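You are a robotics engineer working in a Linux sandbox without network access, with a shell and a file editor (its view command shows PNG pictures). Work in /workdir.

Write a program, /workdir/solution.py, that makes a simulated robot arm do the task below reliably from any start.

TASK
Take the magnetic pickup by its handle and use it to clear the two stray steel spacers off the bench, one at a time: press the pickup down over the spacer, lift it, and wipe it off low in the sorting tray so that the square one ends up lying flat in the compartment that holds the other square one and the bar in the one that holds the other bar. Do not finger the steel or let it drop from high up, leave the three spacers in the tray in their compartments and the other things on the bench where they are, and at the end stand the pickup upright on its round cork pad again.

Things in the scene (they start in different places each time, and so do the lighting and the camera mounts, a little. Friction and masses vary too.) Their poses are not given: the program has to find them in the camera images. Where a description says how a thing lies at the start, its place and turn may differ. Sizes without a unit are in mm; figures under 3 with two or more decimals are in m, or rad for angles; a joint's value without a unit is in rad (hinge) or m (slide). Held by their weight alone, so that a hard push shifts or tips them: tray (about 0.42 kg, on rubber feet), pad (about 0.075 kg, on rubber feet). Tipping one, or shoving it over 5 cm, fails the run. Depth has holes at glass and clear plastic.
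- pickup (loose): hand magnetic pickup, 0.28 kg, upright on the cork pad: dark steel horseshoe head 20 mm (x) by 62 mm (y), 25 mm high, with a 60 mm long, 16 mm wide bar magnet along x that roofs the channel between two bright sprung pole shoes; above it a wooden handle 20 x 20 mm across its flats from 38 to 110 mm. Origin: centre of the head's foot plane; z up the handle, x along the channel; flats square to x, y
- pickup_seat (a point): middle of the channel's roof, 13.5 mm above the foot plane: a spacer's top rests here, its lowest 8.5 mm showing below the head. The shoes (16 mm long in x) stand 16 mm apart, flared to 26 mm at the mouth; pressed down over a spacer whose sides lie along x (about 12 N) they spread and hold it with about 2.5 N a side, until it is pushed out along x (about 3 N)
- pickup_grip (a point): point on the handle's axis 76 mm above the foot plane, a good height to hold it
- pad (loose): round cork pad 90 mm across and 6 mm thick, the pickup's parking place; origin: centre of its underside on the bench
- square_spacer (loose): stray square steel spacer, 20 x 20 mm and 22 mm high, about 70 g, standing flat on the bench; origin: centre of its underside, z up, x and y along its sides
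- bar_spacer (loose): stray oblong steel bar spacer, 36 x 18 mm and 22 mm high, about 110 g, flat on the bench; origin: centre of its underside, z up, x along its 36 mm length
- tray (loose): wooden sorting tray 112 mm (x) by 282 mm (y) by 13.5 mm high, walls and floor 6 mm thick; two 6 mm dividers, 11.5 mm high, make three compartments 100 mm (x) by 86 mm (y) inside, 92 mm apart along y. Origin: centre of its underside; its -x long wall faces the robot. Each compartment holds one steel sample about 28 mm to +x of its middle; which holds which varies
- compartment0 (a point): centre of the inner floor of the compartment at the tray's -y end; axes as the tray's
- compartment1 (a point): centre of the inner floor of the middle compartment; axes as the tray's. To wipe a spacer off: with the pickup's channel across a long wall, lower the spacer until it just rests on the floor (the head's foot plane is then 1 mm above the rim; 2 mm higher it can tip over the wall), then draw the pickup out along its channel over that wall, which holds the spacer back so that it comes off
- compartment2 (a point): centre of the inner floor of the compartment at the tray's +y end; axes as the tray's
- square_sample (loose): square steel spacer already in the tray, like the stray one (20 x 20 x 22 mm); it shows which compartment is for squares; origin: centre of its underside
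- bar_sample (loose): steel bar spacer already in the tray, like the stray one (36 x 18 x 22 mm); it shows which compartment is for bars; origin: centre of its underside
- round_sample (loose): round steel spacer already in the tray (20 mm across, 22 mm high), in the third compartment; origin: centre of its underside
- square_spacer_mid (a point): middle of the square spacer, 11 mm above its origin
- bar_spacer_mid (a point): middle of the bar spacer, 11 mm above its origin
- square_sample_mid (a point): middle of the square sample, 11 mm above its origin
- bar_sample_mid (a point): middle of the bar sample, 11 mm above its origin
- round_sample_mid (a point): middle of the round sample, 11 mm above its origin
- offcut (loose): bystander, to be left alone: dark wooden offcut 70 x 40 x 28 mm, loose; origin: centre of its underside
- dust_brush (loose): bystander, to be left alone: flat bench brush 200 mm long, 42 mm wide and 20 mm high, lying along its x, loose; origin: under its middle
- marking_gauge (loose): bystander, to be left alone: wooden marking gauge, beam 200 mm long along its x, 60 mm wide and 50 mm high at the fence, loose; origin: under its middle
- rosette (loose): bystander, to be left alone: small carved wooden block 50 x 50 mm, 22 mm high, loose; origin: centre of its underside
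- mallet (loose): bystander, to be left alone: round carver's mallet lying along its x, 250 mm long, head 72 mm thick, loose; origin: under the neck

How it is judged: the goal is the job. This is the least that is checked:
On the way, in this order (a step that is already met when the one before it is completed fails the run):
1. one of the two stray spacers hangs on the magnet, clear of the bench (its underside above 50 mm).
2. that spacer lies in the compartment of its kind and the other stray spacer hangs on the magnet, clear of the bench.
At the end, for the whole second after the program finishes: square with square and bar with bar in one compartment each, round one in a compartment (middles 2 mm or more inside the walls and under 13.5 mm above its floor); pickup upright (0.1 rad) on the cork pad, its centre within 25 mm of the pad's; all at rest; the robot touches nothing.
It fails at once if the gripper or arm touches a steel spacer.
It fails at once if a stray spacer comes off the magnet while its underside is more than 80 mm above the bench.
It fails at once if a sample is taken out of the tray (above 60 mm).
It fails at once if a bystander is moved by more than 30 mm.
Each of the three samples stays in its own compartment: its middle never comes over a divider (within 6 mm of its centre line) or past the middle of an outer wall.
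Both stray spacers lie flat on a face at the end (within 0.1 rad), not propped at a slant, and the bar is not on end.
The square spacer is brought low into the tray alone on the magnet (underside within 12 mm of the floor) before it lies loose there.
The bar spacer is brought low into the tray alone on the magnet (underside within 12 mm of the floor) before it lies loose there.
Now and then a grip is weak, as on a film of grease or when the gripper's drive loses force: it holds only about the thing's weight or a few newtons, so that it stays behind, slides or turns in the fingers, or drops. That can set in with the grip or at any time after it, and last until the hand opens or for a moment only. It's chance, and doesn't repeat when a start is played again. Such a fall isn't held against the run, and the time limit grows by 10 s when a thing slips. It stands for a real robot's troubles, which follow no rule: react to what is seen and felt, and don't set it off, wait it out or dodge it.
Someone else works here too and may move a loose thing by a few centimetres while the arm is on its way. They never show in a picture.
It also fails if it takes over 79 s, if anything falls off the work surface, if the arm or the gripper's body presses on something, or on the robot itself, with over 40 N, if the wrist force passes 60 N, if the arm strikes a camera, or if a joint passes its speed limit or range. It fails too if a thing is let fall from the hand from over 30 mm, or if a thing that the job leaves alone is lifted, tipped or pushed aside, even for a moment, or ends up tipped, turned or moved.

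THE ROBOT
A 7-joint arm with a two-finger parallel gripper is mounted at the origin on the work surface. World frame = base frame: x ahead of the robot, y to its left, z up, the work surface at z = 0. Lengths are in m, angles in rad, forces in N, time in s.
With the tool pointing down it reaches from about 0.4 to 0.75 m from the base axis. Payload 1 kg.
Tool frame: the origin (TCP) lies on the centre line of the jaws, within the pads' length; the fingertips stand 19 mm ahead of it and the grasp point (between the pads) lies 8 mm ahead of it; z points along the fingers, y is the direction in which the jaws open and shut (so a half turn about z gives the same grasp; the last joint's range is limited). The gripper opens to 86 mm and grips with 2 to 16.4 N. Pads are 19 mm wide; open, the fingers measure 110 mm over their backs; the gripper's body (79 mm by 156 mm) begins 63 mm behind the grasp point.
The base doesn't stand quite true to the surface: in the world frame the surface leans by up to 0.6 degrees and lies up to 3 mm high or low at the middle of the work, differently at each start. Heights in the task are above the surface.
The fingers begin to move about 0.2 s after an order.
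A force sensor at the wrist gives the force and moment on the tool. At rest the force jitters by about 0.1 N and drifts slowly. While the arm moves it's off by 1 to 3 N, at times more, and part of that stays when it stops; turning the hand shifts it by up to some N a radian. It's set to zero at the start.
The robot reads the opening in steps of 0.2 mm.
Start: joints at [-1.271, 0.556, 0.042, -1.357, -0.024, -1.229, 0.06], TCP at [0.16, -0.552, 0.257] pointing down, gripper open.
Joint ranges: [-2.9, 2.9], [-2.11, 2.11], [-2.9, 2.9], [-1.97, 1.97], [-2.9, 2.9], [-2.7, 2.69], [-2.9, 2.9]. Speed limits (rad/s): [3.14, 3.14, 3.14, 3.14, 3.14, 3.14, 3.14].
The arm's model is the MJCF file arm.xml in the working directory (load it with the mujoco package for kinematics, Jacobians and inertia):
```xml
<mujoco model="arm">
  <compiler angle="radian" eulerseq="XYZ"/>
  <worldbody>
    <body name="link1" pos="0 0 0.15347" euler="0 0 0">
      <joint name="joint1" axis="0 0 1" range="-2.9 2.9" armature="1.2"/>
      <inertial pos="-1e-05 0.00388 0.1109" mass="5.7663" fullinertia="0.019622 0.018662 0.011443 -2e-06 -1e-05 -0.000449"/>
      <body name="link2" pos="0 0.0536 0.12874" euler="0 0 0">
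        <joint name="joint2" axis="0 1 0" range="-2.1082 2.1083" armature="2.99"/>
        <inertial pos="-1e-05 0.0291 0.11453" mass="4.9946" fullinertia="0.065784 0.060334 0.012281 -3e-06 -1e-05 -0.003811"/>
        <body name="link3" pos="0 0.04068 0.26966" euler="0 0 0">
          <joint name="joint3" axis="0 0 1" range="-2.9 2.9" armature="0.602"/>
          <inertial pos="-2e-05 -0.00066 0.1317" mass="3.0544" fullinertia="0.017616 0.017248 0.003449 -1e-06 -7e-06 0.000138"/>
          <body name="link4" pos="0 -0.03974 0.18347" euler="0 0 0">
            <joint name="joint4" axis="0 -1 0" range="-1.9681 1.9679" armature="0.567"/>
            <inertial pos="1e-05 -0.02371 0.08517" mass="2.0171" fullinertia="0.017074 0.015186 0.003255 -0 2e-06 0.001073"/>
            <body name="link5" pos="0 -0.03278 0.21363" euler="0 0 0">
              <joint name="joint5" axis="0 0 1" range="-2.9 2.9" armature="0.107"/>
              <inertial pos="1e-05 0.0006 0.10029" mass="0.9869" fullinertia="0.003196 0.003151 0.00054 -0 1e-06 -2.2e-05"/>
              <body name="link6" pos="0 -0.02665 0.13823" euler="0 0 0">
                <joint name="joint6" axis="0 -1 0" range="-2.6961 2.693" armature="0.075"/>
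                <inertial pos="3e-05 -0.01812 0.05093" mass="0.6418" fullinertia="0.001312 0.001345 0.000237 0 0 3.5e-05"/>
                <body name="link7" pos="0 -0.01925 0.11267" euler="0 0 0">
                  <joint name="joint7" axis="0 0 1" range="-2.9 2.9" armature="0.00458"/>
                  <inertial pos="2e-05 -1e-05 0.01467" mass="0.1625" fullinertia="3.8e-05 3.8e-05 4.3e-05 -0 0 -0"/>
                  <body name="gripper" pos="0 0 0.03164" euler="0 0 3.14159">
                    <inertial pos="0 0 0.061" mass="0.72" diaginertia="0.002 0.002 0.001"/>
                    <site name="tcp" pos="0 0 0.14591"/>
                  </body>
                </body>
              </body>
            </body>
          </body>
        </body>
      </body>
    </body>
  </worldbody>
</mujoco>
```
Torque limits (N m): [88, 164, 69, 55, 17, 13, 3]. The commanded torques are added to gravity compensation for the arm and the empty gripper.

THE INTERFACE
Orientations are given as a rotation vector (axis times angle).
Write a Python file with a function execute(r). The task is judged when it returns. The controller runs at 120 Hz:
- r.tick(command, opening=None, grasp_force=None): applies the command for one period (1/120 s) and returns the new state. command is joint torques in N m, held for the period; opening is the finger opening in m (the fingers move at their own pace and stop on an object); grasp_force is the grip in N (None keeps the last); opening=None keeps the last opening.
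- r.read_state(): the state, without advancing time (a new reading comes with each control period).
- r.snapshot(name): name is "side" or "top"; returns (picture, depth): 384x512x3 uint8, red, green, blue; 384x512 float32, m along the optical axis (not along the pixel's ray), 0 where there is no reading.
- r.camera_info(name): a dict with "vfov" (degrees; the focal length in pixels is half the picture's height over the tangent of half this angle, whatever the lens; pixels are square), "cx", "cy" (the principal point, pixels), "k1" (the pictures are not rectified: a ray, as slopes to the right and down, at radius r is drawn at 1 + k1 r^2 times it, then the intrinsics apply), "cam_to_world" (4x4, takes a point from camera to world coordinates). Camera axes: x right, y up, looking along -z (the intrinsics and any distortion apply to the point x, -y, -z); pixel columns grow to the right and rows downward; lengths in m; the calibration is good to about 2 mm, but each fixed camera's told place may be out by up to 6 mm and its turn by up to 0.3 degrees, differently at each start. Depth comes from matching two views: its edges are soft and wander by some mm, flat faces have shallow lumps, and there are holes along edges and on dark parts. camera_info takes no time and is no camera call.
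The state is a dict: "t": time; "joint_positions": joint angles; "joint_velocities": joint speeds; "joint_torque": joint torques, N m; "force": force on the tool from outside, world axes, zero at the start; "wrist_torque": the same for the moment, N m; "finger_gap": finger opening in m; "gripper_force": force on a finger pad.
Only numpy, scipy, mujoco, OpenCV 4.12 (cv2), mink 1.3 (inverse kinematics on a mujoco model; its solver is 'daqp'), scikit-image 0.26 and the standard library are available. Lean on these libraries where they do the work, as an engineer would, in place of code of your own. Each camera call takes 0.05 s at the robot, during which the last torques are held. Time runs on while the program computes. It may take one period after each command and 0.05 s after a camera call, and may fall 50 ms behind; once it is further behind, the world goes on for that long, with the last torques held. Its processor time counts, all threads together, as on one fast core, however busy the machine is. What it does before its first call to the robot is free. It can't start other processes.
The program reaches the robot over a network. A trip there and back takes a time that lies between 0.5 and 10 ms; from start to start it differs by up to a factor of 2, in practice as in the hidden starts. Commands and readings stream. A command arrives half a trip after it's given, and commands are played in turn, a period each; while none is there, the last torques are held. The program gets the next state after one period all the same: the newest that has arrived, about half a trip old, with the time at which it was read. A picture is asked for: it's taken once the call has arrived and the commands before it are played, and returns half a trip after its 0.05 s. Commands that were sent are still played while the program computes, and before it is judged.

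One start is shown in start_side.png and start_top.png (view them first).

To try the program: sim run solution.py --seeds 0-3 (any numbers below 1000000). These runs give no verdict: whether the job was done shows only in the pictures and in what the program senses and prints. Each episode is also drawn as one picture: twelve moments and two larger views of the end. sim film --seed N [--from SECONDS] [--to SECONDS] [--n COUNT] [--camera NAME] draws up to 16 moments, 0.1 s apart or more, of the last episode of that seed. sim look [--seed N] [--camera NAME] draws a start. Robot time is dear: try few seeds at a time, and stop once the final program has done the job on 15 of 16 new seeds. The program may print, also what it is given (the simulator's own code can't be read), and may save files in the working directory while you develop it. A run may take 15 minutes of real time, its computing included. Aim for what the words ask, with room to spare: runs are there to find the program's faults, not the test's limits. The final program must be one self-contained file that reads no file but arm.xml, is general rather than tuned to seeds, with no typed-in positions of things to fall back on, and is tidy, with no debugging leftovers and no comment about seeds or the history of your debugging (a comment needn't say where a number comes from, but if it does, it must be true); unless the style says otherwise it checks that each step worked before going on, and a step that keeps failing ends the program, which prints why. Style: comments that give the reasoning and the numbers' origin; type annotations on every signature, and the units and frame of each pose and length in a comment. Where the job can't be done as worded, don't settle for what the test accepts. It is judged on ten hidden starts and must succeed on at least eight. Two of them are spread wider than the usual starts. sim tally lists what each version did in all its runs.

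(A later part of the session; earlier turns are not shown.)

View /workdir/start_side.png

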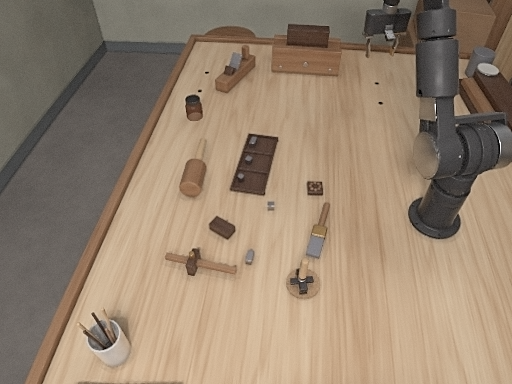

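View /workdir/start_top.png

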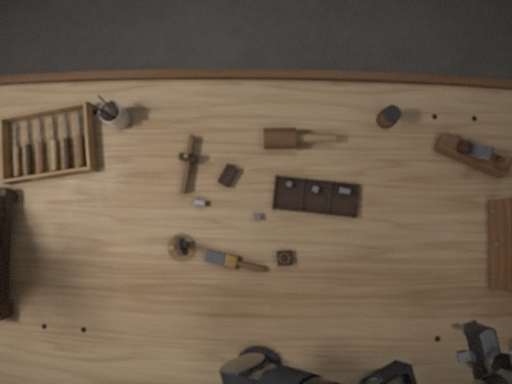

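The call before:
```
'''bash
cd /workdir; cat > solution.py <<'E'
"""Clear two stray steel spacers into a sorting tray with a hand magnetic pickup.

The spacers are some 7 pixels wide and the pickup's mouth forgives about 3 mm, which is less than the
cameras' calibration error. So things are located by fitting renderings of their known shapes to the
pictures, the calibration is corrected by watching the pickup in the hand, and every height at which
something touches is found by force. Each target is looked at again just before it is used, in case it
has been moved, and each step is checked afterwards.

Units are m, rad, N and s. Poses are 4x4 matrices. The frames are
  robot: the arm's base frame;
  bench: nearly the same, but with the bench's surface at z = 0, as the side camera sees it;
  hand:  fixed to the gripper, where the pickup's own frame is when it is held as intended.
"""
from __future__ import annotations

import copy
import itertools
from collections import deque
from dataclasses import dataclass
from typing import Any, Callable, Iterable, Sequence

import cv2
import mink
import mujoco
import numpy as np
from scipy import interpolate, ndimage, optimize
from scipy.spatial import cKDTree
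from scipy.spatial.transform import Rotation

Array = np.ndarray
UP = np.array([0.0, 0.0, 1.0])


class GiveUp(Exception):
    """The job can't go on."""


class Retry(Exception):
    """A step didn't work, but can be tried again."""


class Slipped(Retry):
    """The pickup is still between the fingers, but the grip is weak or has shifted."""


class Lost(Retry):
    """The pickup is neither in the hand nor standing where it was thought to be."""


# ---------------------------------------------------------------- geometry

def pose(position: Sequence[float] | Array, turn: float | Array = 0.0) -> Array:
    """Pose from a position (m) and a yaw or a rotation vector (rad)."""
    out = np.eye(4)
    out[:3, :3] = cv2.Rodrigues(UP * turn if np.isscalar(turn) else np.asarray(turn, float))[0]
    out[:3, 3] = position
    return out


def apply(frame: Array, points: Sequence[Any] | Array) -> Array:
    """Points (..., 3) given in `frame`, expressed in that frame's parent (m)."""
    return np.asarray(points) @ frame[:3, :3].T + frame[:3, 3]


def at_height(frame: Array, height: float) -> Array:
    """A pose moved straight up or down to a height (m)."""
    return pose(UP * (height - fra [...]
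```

        self.grip_forces.append(self.state["gripper_force"])

    def _servo(self, joints: Array, speeds: Array, speeds_ahead: Array, accelerations: Array) -> None:
        """One tick of tracking (rad, s). `speeds_ahead` are those wanted when this command takes effect."""
        measured, motor_speeds = self.state["joint_positions"], self.state["joint_velocities"]
        # Angles are read at the links and speeds at the motors, with a spring between. Blending the two
        # keeps the links' ringing out of the loop.
        if self.state["t"] - self.estimate_time > 3 * TICK:
            self.estimate = measured.copy()
        self.estimate_time = self.state["t"]
        self.estimate += motor_speeds * TICK
        self.estimate += 0.3 * (measured - self.estimate)
        error = joints - self.estimate
        # Friction is the main load, so push against it whichever way a joint ought to go, and harder
        # while the joint sticks. Its size is learnt from the lag at speeds above those used in contact.
        direction = np.clip((speeds_ahead + 7 * error) / 0.005, -1, 1)
        sticking = np.exp(-(motor_speeds / 0.01) ** 2)
        if np.abs(speeds[:6]).max() > 0.15:
            learnt = 2.0 * self.STIFFNESS * error * np.sign(speeds) * (np.abs(speeds) > 0.02) * (1 - sticking)
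            self.friction = np.clip(self.friction + learnt * TICK, 0.6 * self.FRICTION, 1.5 * self.FRICTION)
        self.integral = np.clip(self.integral + 2.5 * self.STIFFNESS * error * TICK,
                                -0.5 * self.FRICTION, 0.5 * self.FRICTION)
        self.data.qpos[:], self.data.qvel[:], self.data.qacc[:] = joints, speeds, accelerations
        mujoco.mj_inverse(self.model, self.data)
        self.joints = joints
        self._send(self.data.qfrc_inverse + self.VISCOSITY * speeds + self.STIFFNESS * error + self.integral
                   + self.DAMPING * (speeds - motor_speeds) + self.friction * (0.85 + 0.25 * sticking) * direction)

    def _check_grip(self) -> None:
        """Stop and raise if the jaws have closed to well under the handle's 20 mm."""
        if self.holding and self.state["finger_gap"] < 0.014:
            self.holding, self.payload = False, 0.0
            self._brake()
            self.rest(TICK)
            raise Lost("the pickup left the fingers")

    def _brake(self) -> None:
        """Come to a stop from the present speed, at no more than 4 rad/s^2."""
        speeds = self.state["joint_velocities"].copy()
        ticks = int(np.abs(speeds).max() / 4 / TICK) + 1
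        self.joints = self.state["joint_positions"].copy()
        for left in np.linspace(1, 0, ticks + 1)[1:]:
            self._servo(self.joints + speeds * left * TICK, speeds * left, speeds * left, -speeds / ticks / TICK)

    def rest(self, seconds: float) -> None:
        """Wait with the servo off. Joint friction holds the arm, also while the program looks or thinks."""
        self.integral[:], self.unloaded_force = 0, None
        for _ in range(max(1, round(seconds / TICK))):
            self._send(-self.DAMPING * self.state["joint_velocities"] / 2)
            self._check_grip()

    def _follow(self, path: Callable[[float], Array], duration: float, stop: Callable[[], bool]) -> bool:
        """Track poses given over time (s); True if `stop` ended it early."""
        times = np.linspace(0, duration, max(6, int(duration / 0.06)))
        knots = self._solve(path(t) for t in times[1:])
        times *= max(1, np.abs(np.diff(knots, axis=0)).max() / times[1] / 2.2)  # 70 % of the speed limit
        spline = interpolate.CubicSpline(times, knots, bc_type="clamped")
        now = np.append(np.arange(0, times[-1], TICK), times[-1])
        ahead = np.minimum(now + 2 * TICK, times[-1])  # a command takes about two ticks to act
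        accelerations = spline(ahead, 2) * (ahead < times[-1])[:, None]
        for sample in zip(spline(now), spline(now, 1), spline(ahead, 1), accelerations):
            self._servo(*sample)
            self._check_grip()
            if stop():
                self._brake()
                return True
        return False

    def _settle(self, tolerance: float) -> None:
        """Servo until the hand stays within `tolerance` (m) of the set point, for 0.5 s at most."""
        goal, still, calm = self.hand_at(self.joints)[:3, 3], np.zeros(7), 0
        for _ in range(60):
            self._servo(self.joints, still, still, still)
            self._check_grip()
            near = np.linalg.norm(self.hand()[:3, 3] - goal) < tolerance
            calm = calm + 1 if near and np.abs(self.state["joint_velocities"]).max() < 0.03 else 0
            if calm == 8:
                break
        self.rest(TICK)

    def move(self, hands: Sequence[Array], tolerance: float = 0.002, mind_grip: bool = True) -> None:
        """Go through poses in free air, in arcs about the base and with the corners slightly rounded."""
        corners = np.array([coordinates(hand) for hand in (self.hand_at(self.joints), *hands)])
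        legs = np.diff(corners, axis=0)
        lengths = np.linalg.norm(np.c_[legs[:, 0], legs[:, 1] * corners[1:, 0], legs[:, 2]], axis=1)
        # A minimum-jerk leg peaks at 1.875 L/T in speed and at 5.77 L/T^2 in acceleration.
        speed, acceleration = (0.45, 0.9) if self.holding else (0.8, 1.2)
        spans = np.max([1.875 * lengths / speed, np.sqrt(5.77 * lengths / acceleration),
                        1.875 * np.abs(legs[:, 3] - legs[:, 1]) / 2.0, np.full(len(legs), 0.35)], axis=0)
        starts = np.r_[0, np.cumsum(spans[:-1] - 0.2)]
        zero = self.force()

        def path(t: float) -> Array:
            s = np.clip((t - starts) / spans, 0, 1)
            return from_coordinates(corners[0] + (10 * s ** 3 - 15 * s ** 4 + 6 * s ** 5) @ legs)

        def trouble() -> bool:
            push = self.force() - zero  # reads up to 5 N in fast moves with nothing in the way
            return push[2] > 9 or np.hypot(*push[:2]) > 12 or (mind_grip and self.weak())
        if self._follow(path, starts[-1] + spans[-1], trouble):
            self.rest(TICK)
            raise Slipped("the grip lost its force") if self.weak() else Retry("the hand met something on its way")
        self._settle(tolerance)

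    def slide(self, shift: Array, speed: float, stop: Callable[[], bool], stiff: bool = False) -> bool:
        """Go straight by `shift` (m) at a steady speed (m/s); True if `stop` ended it early.

        The wrist gives by about 1 mm per N, unless `stiff` makes the servo bear the measured force.
        """
        self.unloaded_force = self.tare() if stiff else None
        start, cruise, ramp = self.hand_at(self.joints), np.linalg.norm(shift) / speed, 0.12

        def ramped(t: float) -> float:
            return float(np.clip(t, 0, ramp) ** 2 / (2 * ramp) + max(t - ramp, 0))
        stopped = self._follow(lambda t: pose(shift * (ramped(t) - ramped(t - cruise)) / cruise) @ start,
                               cruise + ramp, stop)
        self.rest(TICK)
        return stopped

    def touch_down(self, distance: float, speed: float) -> bool:
        """Go down by at most `distance` (m) until what is held rests on something; whether it does."""
        zero, lowest = self.tare()[2], self.hand()[2, 3] - distance

        def touching() -> bool:
            return self.force()[2] - zero > 2.2  # less than the pickup's weight, so a weak grip feels it too
        while (left := self.hand()[2, 3] - lowest) > 0.001 and self.slide(-UP * left, speed, touching):
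            height = self.hand()[2, 3]
            # A true contact is still there on a second, slow try; a jolt in the sensor is not.
            if self.slide(-UP * 0.003, 0.005, touching) and height - self.hand()[2, 3] < 0.0015:
                return True
        return False

    def set_jaws(self, opening: float, force: float = FIRM_GRIP) -> float:
        """Order an opening (m) and a force (N), wait until the fingers stop and return their gap (m)."""
        self.opening, self.grip_force = opening, force
        self.rest(0.3)  # they start 0.2 s after the order
        for _ in range(30):
            gap = self.state["finger_gap"]
            self.rest(0.06)
            if abs(self.state["finger_gap"] - gap) < 0.0003:
                break
        return self.state["finger_gap"]

    def let_go(self) -> None:
        """Open the jaws."""
        self.holding, self.payload = False, 0.0
        self.set_jaws(JAWS_OPEN)


# ---------------------------------------------------------------- the scene

HEAD = np.array([0, 0, 0.020])  # m, pickup frame: the point that pictures of its head place best
FINGERS = [box(0.046, 0.021, GRIP_HEIGHT - 0.012, GRIP_HEIGHT + 0.063)]  # closed on the handle; hand frame
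TALLEST = 0.085  # m; the mallet, at 72 mm, is the tallest thing in the way, so anything above is the robot


def in_tray(tray: Array, points: Array, margin: float = 0.0) -> Array:
    """Which bench-frame points (..., 3) lie over the tray (a pose), grown by `margin` (m)."""
    return (np.abs(apply(np.linalg.inv(tray), points)[..., :2]) < SHAPES["tray"][0].halves[:2] + margin).all(-1)


def compartment_of(tray: Array, point: Array) -> int:
    """The compartment (-1, 0 or 1 along the tray's y) that a bench-frame point is over."""
    return int(np.clip(round(apply(np.linalg.inv(tray), point)[1] / PITCH), -1, 1))


class HandEye:
    """Kalman filter for how the robot frame sits in the bench frame, and the pickup in the hand.

    State: the robot frame's shift (3, m) and turn (3, rad), and the pickup's shift in the hand (3, m).
    """

    def __init__(self, robot_frame: Array) -> None:
        self.robot_frame = robot_frame  # robot to bench
        self.grip = np.eye(4)  # pickup to hand
        # About half the most that the cameras' told poses can be out by.
        self.covariance = np.diag([0.003] * 3 + [0.002, 0.002, 0.003] + [0.0] * 3) ** 2

    def pickup(self, hand: Array) -> Array:
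        """The held pickup's bench-frame pose for a robot-frame hand pose."""
        return self.robot_frame @ hand @ self.grip

    def hand(self, pickup: Array) -> Array:
        """The robot-frame hand pose that puts the held pickup at a bench-frame pose."""
        return np.linalg.inv(self.robot_frame) @ pickup @ np.linalg.inv(self.grip)

    def new_grip(self) -> None:
        """Forget where the pickup sat in the hand, except that the jaws centre it along x."""
        self.grip = np.eye(4)
        self.covariance[6:], self.covariance[:, 6:] = 0, 0
        self.covariance[6:, 6:] = np.diag([0.0007, 0.02, 0.02]) ** 2

    def observe(self, hand: Array, head: Array, axes: Array, noise: Sequence[float], gate: float = np.inf) -> bool:
        """Take in the head's bench-frame place (m), known to `noise` (m) along the rows of `axes`.

        False, and no update, if it is more than `gate` standard deviations from what was expected.
        """
        pickup = self.pickup(hand)
        expected = apply(pickup, HEAD)
        slopes = axes @ np.hstack([np.eye(3), np.cross(np.eye(3), expected - WORK_MIDDLE).T, pickup[:3, :3]])
        # Lens and arm errors differ from place to place, and the handle may creep along the pads.
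        self.covariance += np.diag([0.0004] * 3 + [0.0] * 5 + [0.0005]) ** 2
        spread = slopes @ self.covariance @ slopes.T + np.diag(noise) ** 2
        surprise = axes @ (head - expected)
        if surprise @ np.linalg.solve(spread, surprise) > gate ** 2:
            return False
        gain = self.covariance @ slopes.T @ np.linalg.inv(spread)
        change = gain @ surprise
        self.covariance -= gain @ slopes @ self.covariance
        self.robot_frame = pose(WORK_MIDDLE + change[:3], change[3:6]) @ pose(-WORK_MIDDLE) @ self.robot_frame
        self.grip = self.grip @ pose(change[6:])
        return True

    def observe_height(self, hand: Array, height: float, noise: float = 0.0006) -> None:
        """Take in the foot plane's height (m) above the bench, known from a contact."""
        self.observe(hand, HEAD + UP * height, UP[None], [noise])


class Scene:
    """What the cameras have shown. All poses and points are in the bench frame."""

    def __init__(self, arm: Arm) -> None:
        """Survey the bench while the arm is still out of the way."""
        self.arm = arm
        # The blurs (pixels) are about those with which renderings match the pictures best.
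        self.cameras = {name: Camera(name, arm.robot.camera_info(name), blur)
                        for name, blur in (("top", 0.9), ("side", 0.4))}
        top, side = self.look("top", 4), self.look("side", 4)
        levellings = [view.levelling() for view in (top, side)]
        for view, levelling in zip((top, side), levellings):
            view.camera.frame = levelling @ view.camera.frame
        self.shadow = top.shadow_direction()
        handles = handle_blobs(top, WORK_MIDDLE)
        if not handles:
            raise Retry("the pickup's handle is not to be seen")
        handle = handles[0].middle
        self.pad = match_flat(top, "pad", [0.0], handle)
        self.pickup = fit_standing_pickup(top, pose([*handle[:2], PAD_TOP]), self.shadow, self.pad, 4)
        self.tray = find_tray(top, self.shadow)
        steel = [blob for blob in steel_blobs(top) if apart(blob.middle, handle) > 0.04]
        samples = sorted((blob for blob in steel if in_tray(self.tray, blob.middle)), key=lambda blob: blob.length)
        self.samples = apply(np.linalg.inv(self.tray), np.reshape([blob.middle for blob in samples], (-1, 3)))
        self.places = self._tell_samples(top, side)
        self.strays = self._tell_strays(top, [blob for blob in steel if not in_tray(self.tray, blob.middle)])
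        # Each camera gives one estimate of where the robot frame lies; their mean is the best guess.
        levellings[0] = self._register(side) @ levellings[0]
        self.robot_frame = pose(np.mean([frame[:3, 3] for frame in levellings], axis=0),
                                Rotation.from_matrix([frame[:3, :3] for frame in levellings]).mean().as_rotvec())
        self.first_side = side
        self.memory = {view.camera.name: view.blank() for view in (top, side)}
        for view in (top, side):
            self.remember(view, self.pickup)

    def _tell_samples(self, top: View, side: View) -> dict[str, int]:
        """Each kind's compartment. The longest sample is the bar; on the other two both cameras vote."""
        places = [compartment_of(np.eye(4), sample) for sample in self.samples]
        if sorted(places) != [-1, 0, 1]:
            raise Retry("the tray doesn't show one sample in each compartment")
        squareness = np.zeros(2)
        for view, tray in ((top, self.tray), (side, find_tray(side, self.shadow, self.tray))):
            for index, near in enumerate(apply(tray, self.samples[:2])):
                squareness[index] += (fit_spacer(view, "round", near, self.shadow, tray)[1]
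                                      - fit_spacer(view, "square", near, self.shadow, tray)[1])
        return {"square": places[squareness.argmax()], "bar": places[2]}

    def _tell_strays(self, top: View, found: Sequence[Blob]) -> dict[str, Array]:
        """Poses of the two stray spacers, by kind."""
        found = [blob for blob in found if self._stands_alone(top, blob.middle)]
        if len(found) < 2:
            raise Retry(f"{len(found)} stray spacers are to be seen, not 2")
        fits = [{kind: fit_spacer(top, kind, blob.middle, self.shadow) for kind in LENGTH} for blob in found]
        square, bar = min(itertools.permutations(fits, 2), key=lambda two: two[0]["square"][1] + two[1]["bar"][1])
        return {"square": square["square"][0], "bar": bar["bar"][0]}

    @staticmethod
    def _stands_alone(view: View, place: Array) -> bool:
        """Whether a spot has mostly bench around it, as a spacer has and a bump on the grey brush hasn't."""
        shown, through = view.evidence(([rod(0.056, 0, 0.020, 8)], pose([*place[:2], 0])))
        return shown < through

    def _register(self, side: View) -> Array:
        """Shift the top camera, and all it found, to agree with the side camera, which does the fine work."""
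        handles = handle_blobs(side, self.pickup[:3, 3])
        start = pose([*handles[0].middle[:2], PAD_TOP], yaw_of(self.pickup)) if handles else self.pickup
        pickup = fit_standing_pickup(side, start, self.shadow, self.pad, 2)
        shifts = [(pickup - self.pickup)[:3, 3]]
        for kind, frame in self.strays.items():
            self.strays[kind] = fit_spacer(side, kind, frame[:3, 3] + shifts[0], self.shadow)[0]
            shifts.append((self.strays[kind] - frame)[:3, 3])
        shift = pose(np.median(shifts, axis=0))
        self.cameras["top"].frame = shift @ self.cameras["top"].frame
        self.pickup, self.pad, self.tray = pickup, shift @ self.pad, shift @ self.tray
        return shift

    def look(self, name: str, count: int) -> View:
        """Take `count` pictures with one camera; the arm must be at rest."""
        shots = [self.arm.robot.snapshot(name) for _ in range(count)]
        self.arm.rest(TICK)
        return View(self.cameras[name], shots)

    def remember(self, view: View, pickup: Array) -> None:
        """Keep what a view shows of the bench, where neither the arm nor the pickup is in the way."""
        hidden = view.valid & (view.points()[..., 2] > TALLEST)
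        window, depth = view.camera.render(([rod(0.072, -0.012, HANDLE_TOP, 8)], pickup))
        hidden[window] |= np.isfinite(depth)
        self.memory[view.camera.name].copy_from(view, view.valid & ~ndimage.binary_dilation(hidden, iterations=3))

    def clutter(self, near: Array, radius: float) -> Array:
        """Points (n, 3) on things within `radius` (m): as seen from above, and from the side if moved."""
        side = self.memory["side"]
        moved = ndimage.binary_opening(side.valid & (side.depth < self.first_side.depth - 0.012))
        points = np.vstack([self.memory["top"].points().reshape(-1, 3), side.points()[moved]])
        points = points[(points[:, 2] > 0.009) & (points[:, 2] < TALLEST)]
        return points[apart(points, near) < radius]

    def free_spot(self, near: Array) -> Array:
        """The nearest point of bare, reachable bench with room for the pickup and the open jaws."""
        spots = np.dstack(np.meshgrid(*(v + np.arange(-25, 26) * 0.01 for v in near[:2]), 0)).reshape(-1, 3)
        room = cKDTree(self.clutter(WORK_MIDDLE, 0.7)[:, :2]).query(spots[:, :2])[0]
        room = np.minimum(room, apart(spots, self.pad[:3, 3]) - 0.045) * ~in_tray(self.tray, spots)
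        reachable = np.abs(apart(spots, 0 * UP) - 0.57) < 0.14
        return spots[np.argmax(10 * np.minimum(room, 0.06) - apart(spots, near) + 10 * reachable)]

    def update_tray(self, view: View) -> float:
        """Find the tray anew, take the spacers in it along, and return how far (m) it has moved."""
        last, self.tray = self.tray, find_tray(view, self.shadow, self.tray)
        for kind, frame in self.strays.items():
            if frame[2, 3] > TRAY_FLOOR / 2:
                self.strays[kind] = self.tray @ np.linalg.inv(last) @ frame
        return float(np.linalg.norm(apply(self.tray - last, SHAPES["tray"][0].corners()), axis=1).max())

    def find_stray(self, view: View, kind: str) -> Array | None:
        """A stray's pose, at its last place or at a new one; None if it lies nowhere in view."""
        last = self.strays[kind]
        if view.shows((SHAPES[kind], last)) and in_tray(self.tray, last[:3, 3]):
            return last
        others = [frame[:3, 3] for other, frame in self.strays.items() if other != kind]
        others = np.vstack([*others, apply(self.tray, self.samples)])
        places = [last[:3, 3]] if view.shows((SHAPES[kind], last)) else []
        for blob in steel_blobs(view):
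            was_there = self.first_side.shows(([box(0.016, 0.016, 0, blob.top)], pose([*blob.middle[:2], 0])))
            if ((not was_there or apart(blob.middle, last[:3, 3]) < 0.03)
                    and apart(others, blob.middle).min() > 0.018 and self._stands_alone(view, blob.middle)):
                places.append(blob.middle)
        for place in sorted(places, key=lambda point: apart(point, last[:3, 3]))[:2]:
            frame = fit_spacer(view, kind, place, self.shadow, self.tray if in_tray(self.tray, place) else None)[0]
            if view.shows((SHAPES[kind], frame)):
                return frame
        return None


# ---------------------------------------------------------------- the job

CARRY = 0.072  # m, foot plane above the bench: a spacer's underside is then midway between 50 and 80 mm
WEIGHT = {None: 0.28 * 9.81, "square": 0.35 * 9.81, "bar": 0.39 * 9.81}  # N, the pickup with its load
TRIES = 6  # for each part of the job; recovering from one fall can use up two or three


class Job:
    """The steps of the task. Poses are the pickup's, in the bench frame, unless they are named `hand`."""

    def __init__(self, robot: Any) -> None:
        self.arm = Arm(robot)
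        self.arm.rest(TICK)
        self.load: str | None = None  # the spacer that is, or may be, on the magnet
        self.scene: Scene
        self.eye: HandEye

    # Moving and looking

    def held(self) -> Array:
        """Where the pickup is, if it sits in the hand as last seen."""
        return self.eye.pickup(self.arm.hand())

    def facing(self, goal: Array) -> Array:
        """Of a pose and its half turn, which serve alike, the one that the wrist reaches more easily."""
        now = coordinates(self.arm.hand())[3]

        def effort(option: Array) -> float:
            reach, bearing, _, yaw = coordinates(self.eye.hand(option))[:4]
            last_joint = bearing - np.pi / 2 - yaw + 0.8 * swivel(reach)
            return abs(yaw - now) + 0.5 * abs(yaw) + 10 * (abs(last_joint) > 2.55)
        return min((goal, goal @ pose(0 * UP, np.pi)), key=effort)

    def route(self, goal: Array, lowest: float = CARRY) -> list[Array]:
        """Hand poses that rise to `lowest` (m), or clear of all on the way, and cross to above a pose."""
        start = self.eye.pickup(self.arm.hand_at(self.arm.joints))
        way = [from_coordinates(values)[:2, 3] for values in np.linspace(coordinates(start), coordinates(goal), 40)]
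        points = self.scene.clutter(WORK_MIDDLE, 0.7)
        under = points[cKDTree(way).query(points[:, :2])[0] < 0.045, 2]  # the head reaches out 33 mm
        height = max(lowest, under.max(initial=0) + HANGS + 0.010)
        frames = [start, goal] if start[2, 3] < height - 0.006 else [goal]
        return [self.eye.hand(at_height(frame, height)) for frame in frames]

    def hover(self, goal: Array) -> None:
        """Go to carrying height above a pose."""
        self.arm.move(self.route(self.facing(goal)))

    def descend(self, goal: Array, tolerance: float = 0.001) -> None:
        """Go to a pose from straight above it, to within `tolerance` (m)."""
        self.arm.move([*self.route(goal), self.eye.hand(goal)], tolerance)

    def lookout(self, target: Array, distance: float) -> Array:
        """A pose about `distance` (m) from a target, such that the side camera sees both it and the head."""
        camera = self.scene.cameras["side"].frame[:3, 3]
        away = np.arctan2(*(target[:3, 3] - camera)[1::-1])
        # The gripper's body hides the head when the jaws point at the camera; keep them 50 degrees off.
        skew = wrap(yaw_of(target) - away - np.pi / 2, np.pi)
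        yaw = yaw_of(target) - skew + np.clip(skew, -0.7, 0.7)
        points = self.scene.clutter(target[:3, 3], 0.3)

        def drawback(option: Array) -> float:
            head = apply(option, HEAD)
            behind = head + (head - camera) * head[2] / (camera - head)[2]  # best if this is bare bench
            return (apart(points, behind) < 0.055).sum() + 1e6 * max(abs(apart(head, 0 * UP) - 0.575) - 0.165, 0)
        options = [pose([*(target[:2, 3] + distance * stretch * np.array([np.cos(way), np.sin(way)])), CARRY], yaw)
                   for way, stretch in zip(away + np.array([0, 0.7, -0.7, 1.4, -1.4]), (1, 1.3, 1.3, 1.7, 1.7))]
        return min(options, key=drawback)

    def look(self) -> View:
        """Look from the side, check that the pickup still sits right in the hand, and note the bench."""
        self.arm.rest(0.1)
        side, hand = self.scene.look("side", 4), self.arm.hand()
        expected, shape = self.eye.pickup(hand), with_load(self.load)
        patch = Patch(side, ([rod(0.070, -0.010, 0.055, 8)], expected), 3, [(shape, expected)],
                      backdrop=self.scene.memory["side"], hiders=[(FINGERS, self.eye.robot_frame @ hand)])
        seen = pose(fit(lambda x: patch.misfit((shape, pose(x) @ expected)), np.zeros(3), [0.001] * 3)[0]) @ expected
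        head = apply(seen, HEAD)
        ray = head - side.camera.frame[:3, 3]
        axes = np.array([ray, np.cross(UP, ray), np.cross(ray, np.cross(UP, ray))])
        axes /= np.linalg.norm(axes, axis=1, keepdims=True)
        shown, through = side.evidence((HEAD_PARTS, seen))
        # The noise is the scatter of such fits: along the ray, across it sideways and across it upward.
        if through > shown or not self.eye.observe(hand, head, axes, [0.003, 0.0006, 0.001], gate=4.0):
            raise Slipped("the pickup has moved in the fingers")
        for view in (side, self.scene.look("top", 1)):
            self.scene.remember(view, self.held())
        return side

    def see_standing(self) -> None:
        """With the hand empty, find the pickup standing at or near its last known pose."""
        scene, last = self.scene, self.scene.pickup
        self.eye.new_grip()
        self.arm.opening = JAWS_OPEN
        self.arm.move(self.route(self.facing(self.lookout(last, 0.08)), last[2, 3] + CARRY))
        side = scene.look("side", 3)
        handles = handle_blobs(side, last[:3, 3])
        if not handles or apart(handles[0].middle, last[:3, 3]) > MOVED_AT_MOST:
            raise Lost("the pickup isn't standing where it should")
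        moved = apart(handles[0].middle, last[:3, 3]) > 0.008
        if apart(last[:3, 3], scene.pad[:3, 3]) < 0.04:
            scene.pad = match_flat(side, "pad", [0.0], scene.pad[:3, 3])
        start = pose([*handles[0].middle[:2], last[2, 3]], yaw_of(last))
        scene.pickup = fit_standing_pickup(side, start, scene.shadow, scene.pad, 4 if moved else 1)
        if not side.shows((HEAD_PARTS, scene.pickup)):  # the head is under the handle only if it is upright
            raise Lost("the pickup isn't upright")

    def check_load(self, kind: str) -> None:
        """Lift, and see whether the spacer has stayed behind; if it lies nowhere, it is on the magnet."""
        scene = self.scene
        self.hover(self.lookout(pose(scene.strays[kind][:3, 3], yaw_of(self.held())), 0.045))
        side = self.look()
        if in_tray(scene.tray, scene.strays[kind][:3, 3]):
            scene.update_tray(side)
        found = scene.find_stray(side, kind)
        if found is not None:
            scene.strays[kind], self.load = found, None
        self.arm.payload = WEIGHT[self.load]

    # The steps proper

    def take(self) -> None:
        """Grasp the upright pickup by its handle."""
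        self.see_standing()
        goal = self.facing(self.scene.pickup)
        self.descend(goal)
        gap = self.arm.set_jaws(0.0)
        if not 0.018 < gap < 0.0225:
            self.arm.let_go()
            raise Retry(f"the jaws closed to {gap * 1000:.1f} mm, not on the handle's flats")
        # Closing drew the pickup along the jaws, but left it where it was in the other two directions.
        self.eye.observe(self.arm.hand(), apply(goal, HEAD), goal[:3, 1:3].T, [0.001, 0.0008])
        self.arm.holding, self.arm.payload = True, WEIGHT[self.load]
        if self.load is not None:
            self.check_load(self.load)

    def press_pose(self, kind: str) -> Array:
        """The pose that seats a stray, turned so as to leave room to the things around it."""
        spacer = self.scene.strays[kind]
        points = self.scene.clutter(spacer[:3, 3], 0.1)
        points = points[apart(points, spacer[:3, 3]) > LENGTH[kind] / 2 + 0.009]
        options = [self.facing(spacer @ pose(UP * HANGS, turn))
                   for turn in ((0.0, np.pi / 2) if kind == "square" else (0.0,))]
        # Given 15 mm of room, prefer the turn nearer to the one at which the head is looked at.
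        return max(options, key=lambda option: min(clearance(HEAD_PARTS, option, points), 0.015)
                   - 0.002 * abs(wrap(yaw_of(option), np.pi)))

    def press(self, kind: str) -> None:
        """Press the pickup down over a stray until it is seated."""
        scene, arm = self.scene, self.arm
        for distance in (0.045, 0.09, 0.09):  # further off if it has been moved, as it may be under the hand
            self.hover(self.lookout(self.press_pose(kind), distance))
            last, found = scene.strays[kind], scene.find_stray(self.look(), kind)
            if found is not None:
                scene.strays[kind] = found
                if apart(found[:3, 3], last[:3, 3]) < 0.008:
                    break
        else:
            raise Retry(f"the {kind} spacer is not to be seen")
        seated = self.press_pose(kind)
        self.descend(pose(UP * (SEAT + 0.005)) @ seated, tolerance=0.0006)
        zero = arm.tare()[2]

        def short() -> float:
            return (self.held() - seated)[2, 3]

        def pushed_back() -> bool:
            # The flares meet the spacer 8 mm before the seat and take 12 N; before that nothing should push.
            return arm.force()[2] - zero > (6.5 if short() > 0.011 else 20.0)
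        if not arm.slide(-UP * (short() + 0.008), 0.018, pushed_back):
            # The handle is sliding through the pads. Go on until the palm, 29 mm above it, drives it home.
            arm.slide(-UP * 0.028, 0.025, pushed_back)
        if short() > 0.003:
            if abs(short() - SEAT) < 0.005:  # a shoe's lip has landed on the spacer, which tells the height
                self.eye.observe_height(arm.hand(), seated[2, 3] + SEAT, 0.0015)
            raise Retry(f"the pickup stopped {short() * 1000:.0f} mm short of seating the {kind} spacer")
        self.load = kind
        if short() < -0.003 or arm.weak():
            self.release(seated)
            raise Retry("the grip gave way in the press")
        self.eye.observe_height(arm.hand(), seated[2, 3])
        arm.payload = WEIGHT[kind]

    def plan_wipe(self, kind: str) -> tuple[Array, Array, Array]:
        """Where to set the spacer down, the stroke (m) that strips it off, and the spacer's pose then."""
        tray, place = self.scene.tray, self.scene.places[kind]
        points = self.scene.clutter(apply(tray, [0, place * PITCH, 0]), 0.16)
        points = points[~in_tray(tray, points, 0.007) | (points[:, 2] > TRAY_RIM + 0.006)]  # not the tray itself
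        gap = 0.006  # from the wall: twice the error in the tray's place
        start = WALL - LENGTH[kind] / 2 - gap
        stroke = WALL + 0.008 + 0.007 - start  # the shoes, 8 mm each way, end 7 mm past the spacer
        swept = [box(0.020 + stroke, 0.062, 0, 0.025, stroke / 2), box(0.060 + stroke, 0.016, SEAT, 0.025, stroke / 2),
                 box(LENGTH[kind], 0.020, -HANGS, SEAT)]

        def placed(wall: float, aside: float) -> Array:
            return tray @ pose([wall * start, place * PITCH + aside, TRAY_FLOOR + HANGS], 0.0 if wall > 0 else np.pi)

        def merit(option: tuple[float, float]) -> float:
            reach = apart(apply(placed(*option), [[0, 0, 0], [stroke, 0, 0]]), 0 * UP)
            # Given 14 mm of room, wipe toward the robot, away from the samples, and near the middle.
            return (min(clearance(swept, placed(*option), points), 0.014) - 0.001 * option[0] - 0.1 * abs(option[1])
                    - max(np.abs(reach - 0.575).max() - 0.19, 0))
        best = placed(*max(itertools.product((-1, 1), np.linspace(-0.024, 0.024, 13)), key=merit))
        return self.facing(best), best[:3, 0] * stroke, best @ pose([gap, 0, -HANGS])

    def wipe(self, kind: str) -> None:
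        """Lower the spacer into its compartment and draw the pickup off it over a long wall."""
        scene, arm = self.scene, self.arm
        for _ in range(2):
            self.hover(self.plan_wipe(kind)[0])
            if scene.update_tray(self.look()) < 0.010:
                break
            self.hover(self.lookout(self.held(), 0.14))  # it has been moved: see what the hand was hiding
            self.look()
        down, stroke, left = self.plan_wipe(kind)
        self.descend(pose(UP * 0.009) @ down)
        touched = arm.touch_down(0.015, 0.012)
        short = (self.held() - down)[2, 3]
        if not touched:
            self.check_load(kind)
            raise Retry(f"the {kind} spacer didn't meet the tray's floor")
        if abs(short) > 0.004:
            raise Retry(f"the {kind} spacer met something {short * 1000:.0f} mm above the tray's floor")
        self.eye.observe_height(arm.hand(), down[2, 3])
        scene.strays[kind] = left
        # The wall tries to tip the spacer, and only the channel's roof, held stiffly, keeps it flat.
        if arm.slide(stroke @ self.eye.robot_frame[:3, :3], 0.022, arm.weak, stiff=True):
            self.release(at_height(self.held(), down[2, 3]))
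            raise Retry("the grip lost its force in the wipe")
        arm.payload = WEIGHT[None]

    def is_sorted(self, kind: str) -> bool:
        """Whether a stray was last seen lying in its compartment."""
        place, tray = self.scene.strays[kind][:3, 3], self.scene.tray
        return self.load is None and bool(in_tray(tray, place)) and compartment_of(tray, place) == self.scene.places[kind]

    def clear(self, kind: str) -> None:
        """Bring a stray into its compartment, going on from wherever an earlier try ended."""
        if not self.arm.holding:
            self.take()
        if self.is_sorted(kind):
            return
        if self.load is None:
            self.press(kind)
            self.check_load(kind)
            if self.load is None:
                raise Retry(f"the {kind} spacer didn't come up with the magnet")
        self.wipe(kind)
        self.check_load(kind)
        if not self.is_sorted(kind):
            raise Retry(f"the {kind} spacer didn't stay in its compartment")

    def park(self) -> None:
        """Stand the pickup on the pad, let go, draw back and see that it stands."""
        scene = self.scene
        if not self.arm.holding:
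            self.take()
        self.hover(self.lookout(pose(scene.pad[:3, 3], yaw_of(self.held())), 0.08))
        scene.pad = match_flat(self.look(), "pad", [0.0], scene.pad[:3, 3])
        goal = self.facing(pose([*scene.pad[:2, 3], PAD_TOP], yaw_of(self.held())))
        self.descend(pose(UP * 0.009) @ goal)
        if not self.arm.touch_down(0.03, 0.015):
            raise Retry("the pickup didn't meet the pad")
        self.release(goal)
        self.see_standing()
        if apart(scene.pickup[:3, 3], scene.pad[:3, 3]) > 0.016:  # 25 mm allowed, less the error in seeing it
            raise Retry("the pickup stands off the pad's centre")

    # Recovery

    def release(self, standing: Array) -> None:
        """Let go of the pickup, which rests at this pose."""
        self.scene.pickup = standing
        self.arm.let_go()

    def support_height(self, place: Array) -> float:
        """The foot plane's height (m) when the pickup, with its load, stands at a place."""
        raised = in_tray(self.scene.tray, place) or apart(place, self.scene.pad[:3, 3]) < 0.04  # both are 6 mm
        return PAD_TOP * bool(raised) + HANGS * (self.load is not None)

    def set_down(self, here: bool) -> None:
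        """Stand the pickup straight below or on bare bench nearby and let go, so as to grip it afresh."""
        goal = self.held()
        if not here:
            goal = self.facing(pose(self.scene.free_spot(goal[:3, 3]), yaw_of(goal)))
            self.arm.move(self.route(goal, CARRY + 0.012), mind_grip=False)  # it may hang lower than it did
        if not self.arm.touch_down(self.held()[2, 3] + 0.035, 0.035):
            raise GiveUp("the pickup met nothing to stand on")
        self.release(pose([*goal[:2, 3], self.support_height(goal[:3, 3])], yaw_of(goal)))

    def search(self) -> None:
        """Swing the arm out of both cameras' way, find the pickup, and stand it up if it has fallen over."""
        scene, arm = self.scene, self.arm
        near = scene.pickup[:3, 3]
        bearing = max(np.arctan2(near[1], near[0]) - 0.7, -1.3)
        arm.move([at_height(arm.hand(), max(arm.hand()[2, 3] + 0.01, 0.12)),
                  from_coordinates([0.55, bearing, 0.16, coordinates(arm.hand())[3] + bearing - coordinates(arm.hand())[1], 0, 0])])
        arm.let_go()  # opening ends a weak grip
        self.eye.new_grip()
        views = [scene.look(name, 3) for name in scene.memory]
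        found = fit_fallen_pickup(views, list(scene.memory.values()), near, with_load(self.load))
        scene.pickup = found
        if np.linalg.norm(tilt_of(found)) > 0.15:
            self.stand_up(found)
        else:
            supports = np.array([0, PAD_TOP, HANGS, PAD_TOP + HANGS])
            height = self.support_height(found[:3, 3])
            if abs(found[2, 3] - height) > 0.004:  # it isn't standing on what was thought
                height = supports[np.abs(supports - found[2, 3]).argmin()]
            scene.pickup = pose([*found[:2, 3], height], yaw_of(found))

    def stand_up(self, fallen: Array) -> None:
        """Right a leaning or lying pickup: pinch its handle lightly and lead it up in an arc.

        The hand stays vertical. The handle pivots between the pads while the head rolls on the bench.
        """
        arm, tilt = self.arm, tilt_of(fallen)
        points = self.scene.clutter(fallen[:3, 3], 0.2)
        fingers = [box(0.072, 0.022, GRIP_HEIGHT - 0.011, GRIP_HEIGHT + 0.063)]  # open by 44 mm

        def pinch_pose(along: float) -> Array:
            x, y, z = apply(fallen, UP * along)
            # The fingertips, 11 mm beyond the grasp point, must stay off the bench.
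            return pose([x, y, max(z, 0.015) - GRIP_HEIGHT], np.arctan2(tilt[1], tilt[0]))
        along = max((0.085, 0.095, 0.072, 0.060), key=lambda at: min(clearance(fingers, pinch_pose(at), points), 0.006))
        arm.opening = 0.044
        self.descend(self.facing(pinch_pose(along)))
        gap = arm.set_jaws(0.0, 3.0)  # enough for the weight, yet little friction against pivoting
        if not 0.017 < gap < 0.030:
            arm.set_jaws(0.044)
            raise Lost(f"the jaws closed to {gap * 1000:.1f} mm, not on the fallen pickup's handle")
        arm.holding = True
        shape = with_load(self.load)
        corners = np.vstack([part.corners() for part in HEAD_PARTS + shape[len(SHAPES["pickup"]):]])
        frame, chords = fallen, int(np.linalg.norm(tilt) / 0.3) + 1
        for _ in range(chords):
            before = apply(frame, UP * along)
            for _ in range(10):  # roll about whichever corner is lowest
                pivot = min(apply(frame, corners), key=lambda corner: corner[2])
                frame = pose(pivot, -tilt / chords / 10) @ pose(-pivot) @ frame
            arm.slide(apply(frame, UP * along) - before, 0.07, lambda: False)
        arm.set_jaws(0.0)
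        self.eye.grip, arm.payload = pose(UP * (GRIP_HEIGHT - along)), WEIGHT[self.load]
        self.set_down(here=apart(self.scene.free_spot(frame[:3, 3]), frame[:3, 3]) < 0.025)

    def attempt(self, name: str, step: Callable[[], None]) -> None:
        """Do a step, and after each mishap put things right and try again."""
        trouble: Retry | None = None
        for _ in range(TRIES):
            try:
                if isinstance(trouble, Slipped):
                    self.set_down(here=self.held()[2, 3] < 0.02)  # so low, it is over a place it can stand on
                elif isinstance(trouble, Lost):
                    self.search()
                return step()
            except Retry as mishap:
                print(f"{self.arm.state['t']:.1f} s, {name}: {mishap}")
                trouble = mishap
        raise GiveUp(f"{name} failed {TRIES} times, the last because {trouble}")

    def survey(self) -> None:
        """Find everything."""
        self.scene = Scene(self.arm)
        self.eye = HandEye(self.scene.robot_frame)

    def run(self) -> None:
        """The whole task, starting with the stray that is nearer to the pickup."""
        self.attempt("the survey", self.survey)
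        strays, start = self.scene.strays, self.scene.pickup[:3, 3]
        for kind in sorted(strays, key=lambda name: apart(strays[name][:3, 3], start)):
            self.attempt(f"clearing the {kind} spacer", lambda: self.clear(kind))
        self.attempt("parking the pickup", self.park)


def execute(r: Any) -> None:
    """Do the task on robot `r`."""
    job = Job(r)
    try:
        job.run()
        print("Done: both spacers are in their compartments and the pickup stands on its pad.")
    except GiveUp as reason:
        print(f"Stopped: {reason}.")
    job.arm.rest(TICK)
E
python - <<'E'
s=open('solution.py').read()
# where the pickup was when it left the hand
s=s.replace('''                print(f"{self.arm.state['t']:.1f} s, {name}: {mishap}")
''','''                print(f"{self.arm.state['t']:.1f} s, {name}: {mishap}")
                if isinstance(mishap, Dropped):
                    self.scene.pickup = self.eye.pickup(mishap.hand)
''')
s=s.replace('''# ---------------------------------------------------------------- geometry''','''class Dropped(Lost):
    """The pickup left the fingers while the hand was at the robot-frame pose `hand`."""

    def __init__(self, hand: Array) -> None:
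        super().__init__("the pickup left the fingers")
        self.hand = hand


# ---------------------------------------------------------------- geometry''')
s=s.replace('''            self.holding, self.payload = False, 0.0
            self._brake()
            self.rest(TICK)
            raise Lost("the pickup left the fingers")''','''            self.holding, self.payload, mishap = False, 0.0, Dropped(self.hand())
            self._brake()
            self.rest(TICK)
            raise mishap''')
s=s.replace('''        bearing = max(np.arctan2(near[1], near[0]) - 0.7, -1.3)
        arm.move([at_height(arm.hand(), max(arm.hand()[2, 3] + 0.01, 0.12)),
                  from_coordinates([0.55, bearing, 0.16, coordinates(arm.hand())[3] + bearing - coordinates(arm.hand())[1], 0, 0])])
''','''        _, bearing, height, yaw = coordinates(arm.hand())[:4]
        aside = max(np.arctan2(near[1], near[0]) - 0.7, -1.3)  # rad; away from the side camera
        arm.move([at_height(arm.hand(), max(height + 0.01, 0.11)),
                  from_coordinates([0.55, aside, 0.16, yaw + aside - bearing, 0, 0])])
''')
open('solution.py','w').write(s)
E
cat > src/z_dev.py <<'E'

import pickle,time,traceback
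np.set_printoptions(suppress=True,linewidth=200)
_R=None;_J=None
def log(*a): print('%.1f'%_R.last['t'],*a)
class Rec:
    def __init__(s,r): s.r=r;s.L=[];s.shots=[];s.last=r.read_state();s.arm=None;s.phase=[];s.key=int(abs(r.camera_info('top')['cam_to_world'][0,3])*1e7%1e5)
    def read_state(s): return s.r.read_state()
    def camera_info(s,n): return s.r.camera_info(n)
    def snapshot(s,n):
        x=s.r.snapshot(n);s.shots.append((s.last['t'],n,x,s.last['joint_positions']));return x
    def tick(s,tau,o=None,g=None):
        if FAULT: o,g=FAULT(s,o,g)
        st=s.last=s.r.tick(tau,o,g);a=s.arm
        s.L.append(np.r_[st['t'],a.joints,st['joint_positions'],st['joint_velocities'],tau,st['force'],st['wrist_torque'],st['finger_gap'],st['gripper_force'],a.friction]);return st
FAULT=None
def P(p): return 'None' if p is None else '(%.1f %.1f %.1f y%.0f t%.0f)'%(*(p[:3,3]*1e3),np.degrees(yaw_of(p)),np.degrees(np.linalg.norm(tilt_of(p))))
def hook(cls,name,pre=None,post=None):
    old=getattr(cls,name)
    def f(s,*a,**k):
        c=pre(s,*a,**k) if pre else None
        r=old(s,*a,**k)
        if post:post(s,r,c,*a,**k)
        return r
    setattr(cls,name,f)
def _ai(s,robot): robot.arm=s
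def _ji(s,robot):
    global _J;_J=s
hook(Arm,'__init__',_ai);hook(Job,'__init__',_ji)
OBS=[]
hook(HandEye,'observe',lambda s,h,head,ax,*a,**k:(ax@(head-apply(s.pickup(h),HEAD))*1e3).round(1).tolist(),lambda s,r,c,*a,**k:OBS.append(str(c).replace(' ','')+('' if r else '!')))
def flush(): log('   obs',*OBS);OBS.clear()
hook(Scene,'find_stray',lambda s,v,k:(s.strays[k],v.evidence((SHAPES[k],s.strays[k]))),lambda s,r,c,v,k:log('  find',k,c[1],P(r),'' if r is None else 'd %.1f %.0f'%(apart(r[:3,3],c[0][:3,3])*1e3,np.degrees(wrap(yaw_of(r)-yaw_of(c[0]),np.pi/2)))))
hook(Scene,'update_tray',None,lambda s,r,c,v:r>.004 and log('  tray moved %.1f'%(r*1e3),P(s.tray)))
hook(Job,'see_standing',lambda s:s.scene.pickup,lambda s,r,c:log('  standing',P(s.scene.pickup),'d %.1f pad %.1f'%(apart(c[:3,3],s.scene.pickup[:3,3])*1e3,apart(s.scene.pad[:3,3],s.scene.pickup[:3,3])*1e3)))
def _w(s,r,c,k):
    L=np.array(_R.L[-190:]);z=np.array([s.arm.hand_at(q)[2,3] for q in L[:,8:15]])
    log('  wiped',k,'rise %.1f M %.2f'%((z.max()-z[0])*1e3,abs(L[:,32:34]).max()),apply(np.linalg.inv(s.scene.tray),s.scene.strays[k][:3,3]).round(3)[:2])
hook(Job,'wipe',None,_w);hook(Job,'clear',None,lambda *a:flush())
hook(Job,'stand_up',lambda s,f:log('  stand_up',P(f)));hook(Job,'search',None,lambda s,r,c:log('  searched',P(s.scene.pickup)));hook(Job,'set_down',None,lambda s,r,c,**k:log('  set down',k,P(s.scene.pickup),P(s.held())))
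for _n in('take','press','wipe','park','check_load','search','set_down','stand_up','look'):
    hook(Job,_n,lambda s,*a,_n=_n,**k:_R.phase.append((_n,_R.last['t'],s.load)))
_exec=execute
def execute(r):
    global _R
    _R=Rec(r)
    try:_exec(_R)
    except Exception: print(traceback.format_exc()[-900:])
    flush();log('key',_R.key)
    pickle.dump((np.array(_R.L),_R.shots,{n:r.camera_info(n) for n in('side','top')}),open(f'data/r{_R.key}.pkl','wb'))
E
echo 'cat solution.py src/z_dev.py > dev.py' > build.sh; sh build.sh
cat > off.py <<'E'
import dev,numpy as np,time,sys
from fake import Fake;from v3 import load
for k in range(12):
    d=load(k);r=Fake(d['s']['joint_positions']);r.camera_info=lambda n:d['info'][n];i=[0]
    def snap(n): i[0]+=1;return d[n][i[0]%len(d[n])]
    r.snapshot=snap;R=dev._R=dev.Rec(r);t=time.process_time();j=dev.Job(R);j.survey();s=j.scene
    print(k,round(time.process_time()-t,2),s.places,{a:dev.P(b) for a,b in s.strays.items()},dev.P(s.pickup),[dev.P(j.plan_wipe(a)[0]) for a in s.strays])
    for kk in s.strays:j.press_pose(kk)
    v=[s.look(n,3) for n in s.memory];t=time.process_time()
    print('    ',dev.P(dev.fit_fallen_pickup(v,list(s.memory.values()),s.pickup[:3,3],dev.with_load(None))),round(time.process_time()-t,2),s.free_spot(s.tray[:3,3]).round(2))
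j.see_standing()
E
OMP_NUM_THREADS=1 python off.py
```

```text
0 2.05 {'square': -1, 'bar': 1} {'square': '(489.3 62.8 0.0 y55 t0)', 'bar': '(568.9 26.3 0.0 y143 t0)'} (530.2 413.2 6.0 y139 t0) ['(467.3 -353.9 14.5 y-173 t0)', '(452.7 -170.3 14.5 y-173 t0)']
     (529.4 413.9 6.0 y-40 t2) 0.76 [ 0.38 -0.28  0.  ]
1 2.08 {'square': -1, 'bar': 1} {'square': '(581.8 -37.7 0.0 y63 t0)', 'bar': '(396.0 145.4 0.0 y101 t0)'} (525.9 426.1 6.0 y3 t0) ['(509.4 -337.1 14.5 y175 t0)', '(530.2 -178.3 14.5 y175 t0)']
     (525.4 425.3 5.4 y3 t1) 0.64 [ 0.43 -0.27  0.  ]
2 2.07 {'square': 0, 'bar': -1} {'square': '(470.1 258.1 0.0 y69 t0)', 'bar': '(512.5 8.2 0.0 y168 t0)'} (639.4 262.5 6.0 y-27 t0) ['(533.2 -219.0 14.5 y-178 t0)', '(545.4 -326.6 14.5 y-178 t0)']
     (640.4 262.6 7.1 y154 t1) 0.74 [ 0.46 -0.25  0.  ]
3 2.38 {'square': -1, 'bar': 1} {'square': '(443.7 193.0 0.0 y18 t0)', 'bar': '(587.6 -42.3 0.0 y54 t0)'} (554.7 313.5 6.0 y-21 t0) ['(560.6 -312.8 14.5 y170 t0)', '(599.1 -149.1 14.5 y170 t0)']
     (554.0 313.1 5.6 y159 t1) 0.64 [ 0.5 -0.2  0. ]
4 2.13 {'square': 0, 'bar': 1} {'square': '(624.2 109.4 0.0 y31 t0)', 'bar': '(529.8 266.5 0.0 y68 t0)'} (428.3 255.7 6.0 y0 t0) ['(490.1 -168.1 14.5 y-178 t0)', '(494.5 -75.9 14.5 y-178 t0)']
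     (428.8 256.1 8.4 y-0 t1) 0.56 [ 0.64 -0.17  0.  ]
5 2.39 {'square': 0, 'bar': -1} {'square': '(615.6 -72.0 0.0 y22 t0)', 'bar': '(567.8 63.4 0.0 y88 t0)'} (522.3 447.1 6.0 y2 t0) ['(424.3 -147.9 14.5 y171 t0)', '(417.6 -240.0 14.5 y171 t0)']
     (521.6 446.5 5.2 y0 t1) 0.54 [ 0.58 -0.15  0.  ]
6 2.52 {'square': 1, 'bar': 0} {'square': '(560.0 168.9 0.0 y13 t0)', 'bar': '(556.8 31.8 0.0 y-17 t0)'} (492.4 356.5 6.0 y27 t0) ['(492.9 -85.9 14.5 y-166 t0)', '(528.0 -196.7 14.5 y-166 t0)']
     (492.5 355.5 5.3 y28 t1) 0.75 [ 0.44 -0.21  0.  ]
7 2.38 {'square': 1, 'bar': -1} {'square': '(539.4 -90.2 0.0 y70 t0)', 'bar': '(692.5 119.0 0.0 y-36 t0)'} (493.7 403.4 6.0 y-17 t0) ['(480.3 -166.0 14.5 y176 t0)', '(472.0 -374.0 14.5 y176 t0)']
     (493.2 402.8 7.2 y163 t1) 0.71 [ 0.39 -0.28  0.  ]
8 2.29 {'square': -1, 'bar': 0} {'square': '(530.9 202.2 0.0 y9 t0)', 'bar': '(497.1 24.0 0.0 y62 t0)'} (494.3 417.7 6.0 y146 t0) ['(542.3 -347.9 14.5 y-175 t0)', '(542.5 -255.5 14.5 y-175 t0)']
     (494.3 418.3 5.9 y-34 t1) 0.68 [ 0.47 -0.26  0.  ]
9 2.17 {'square': -1, 'bar': 1} {'square': '(480.2 -139.3 0.0 y45 t0)', 'bar': '(515.9 197.1 0.0 y40 t0)'} (413.7 245.5 6.0 y160 t0) ['(568.7 -420.9 14.5 y-171 t0)', '(483.1 -255.8 14.5 y-171 t0)']
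     (413.3 245.9 7.3 y161 t1) 0.58 [ 0.4  -0.34  0.  ]
10 2.1 {'square': 1, 'bar': -1} {'square': '(617.6 -82.5 0.0 y1 t0)', 'bar': '(407.6 146.9 0.0 y171 t0)'} (451.9 406.9 6.0 y-14 t0) ['(464.8 -158.1 14.5 y-180 t0)', '(473.5 -342.1 14.5 y-180 t0)']
     (451.9 406.8 5.6 y-13 t1) 0.58 [ 0.39 -0.25  0.  ]
11 2.11 {'square': -1, 'bar': 0} {'square': '(432.7 56.2 0.0 y51 t0)', 'bar': '(433.5 230.2 0.0 y89 t0)'} (447.5 337.7 6.0 y2 t0) ['(418.2 -318.3 14.5 y172 t0)', '(440.7 -212.4 14.5 y172 t0)']
     (448.5 338.3 5.5 y3 t1) 0.59 [ 0.59 -0.22  0.  ]
2.9   standing (447.2 337.8 6.0 y3 t0) d 0.3 pad 3.1
```

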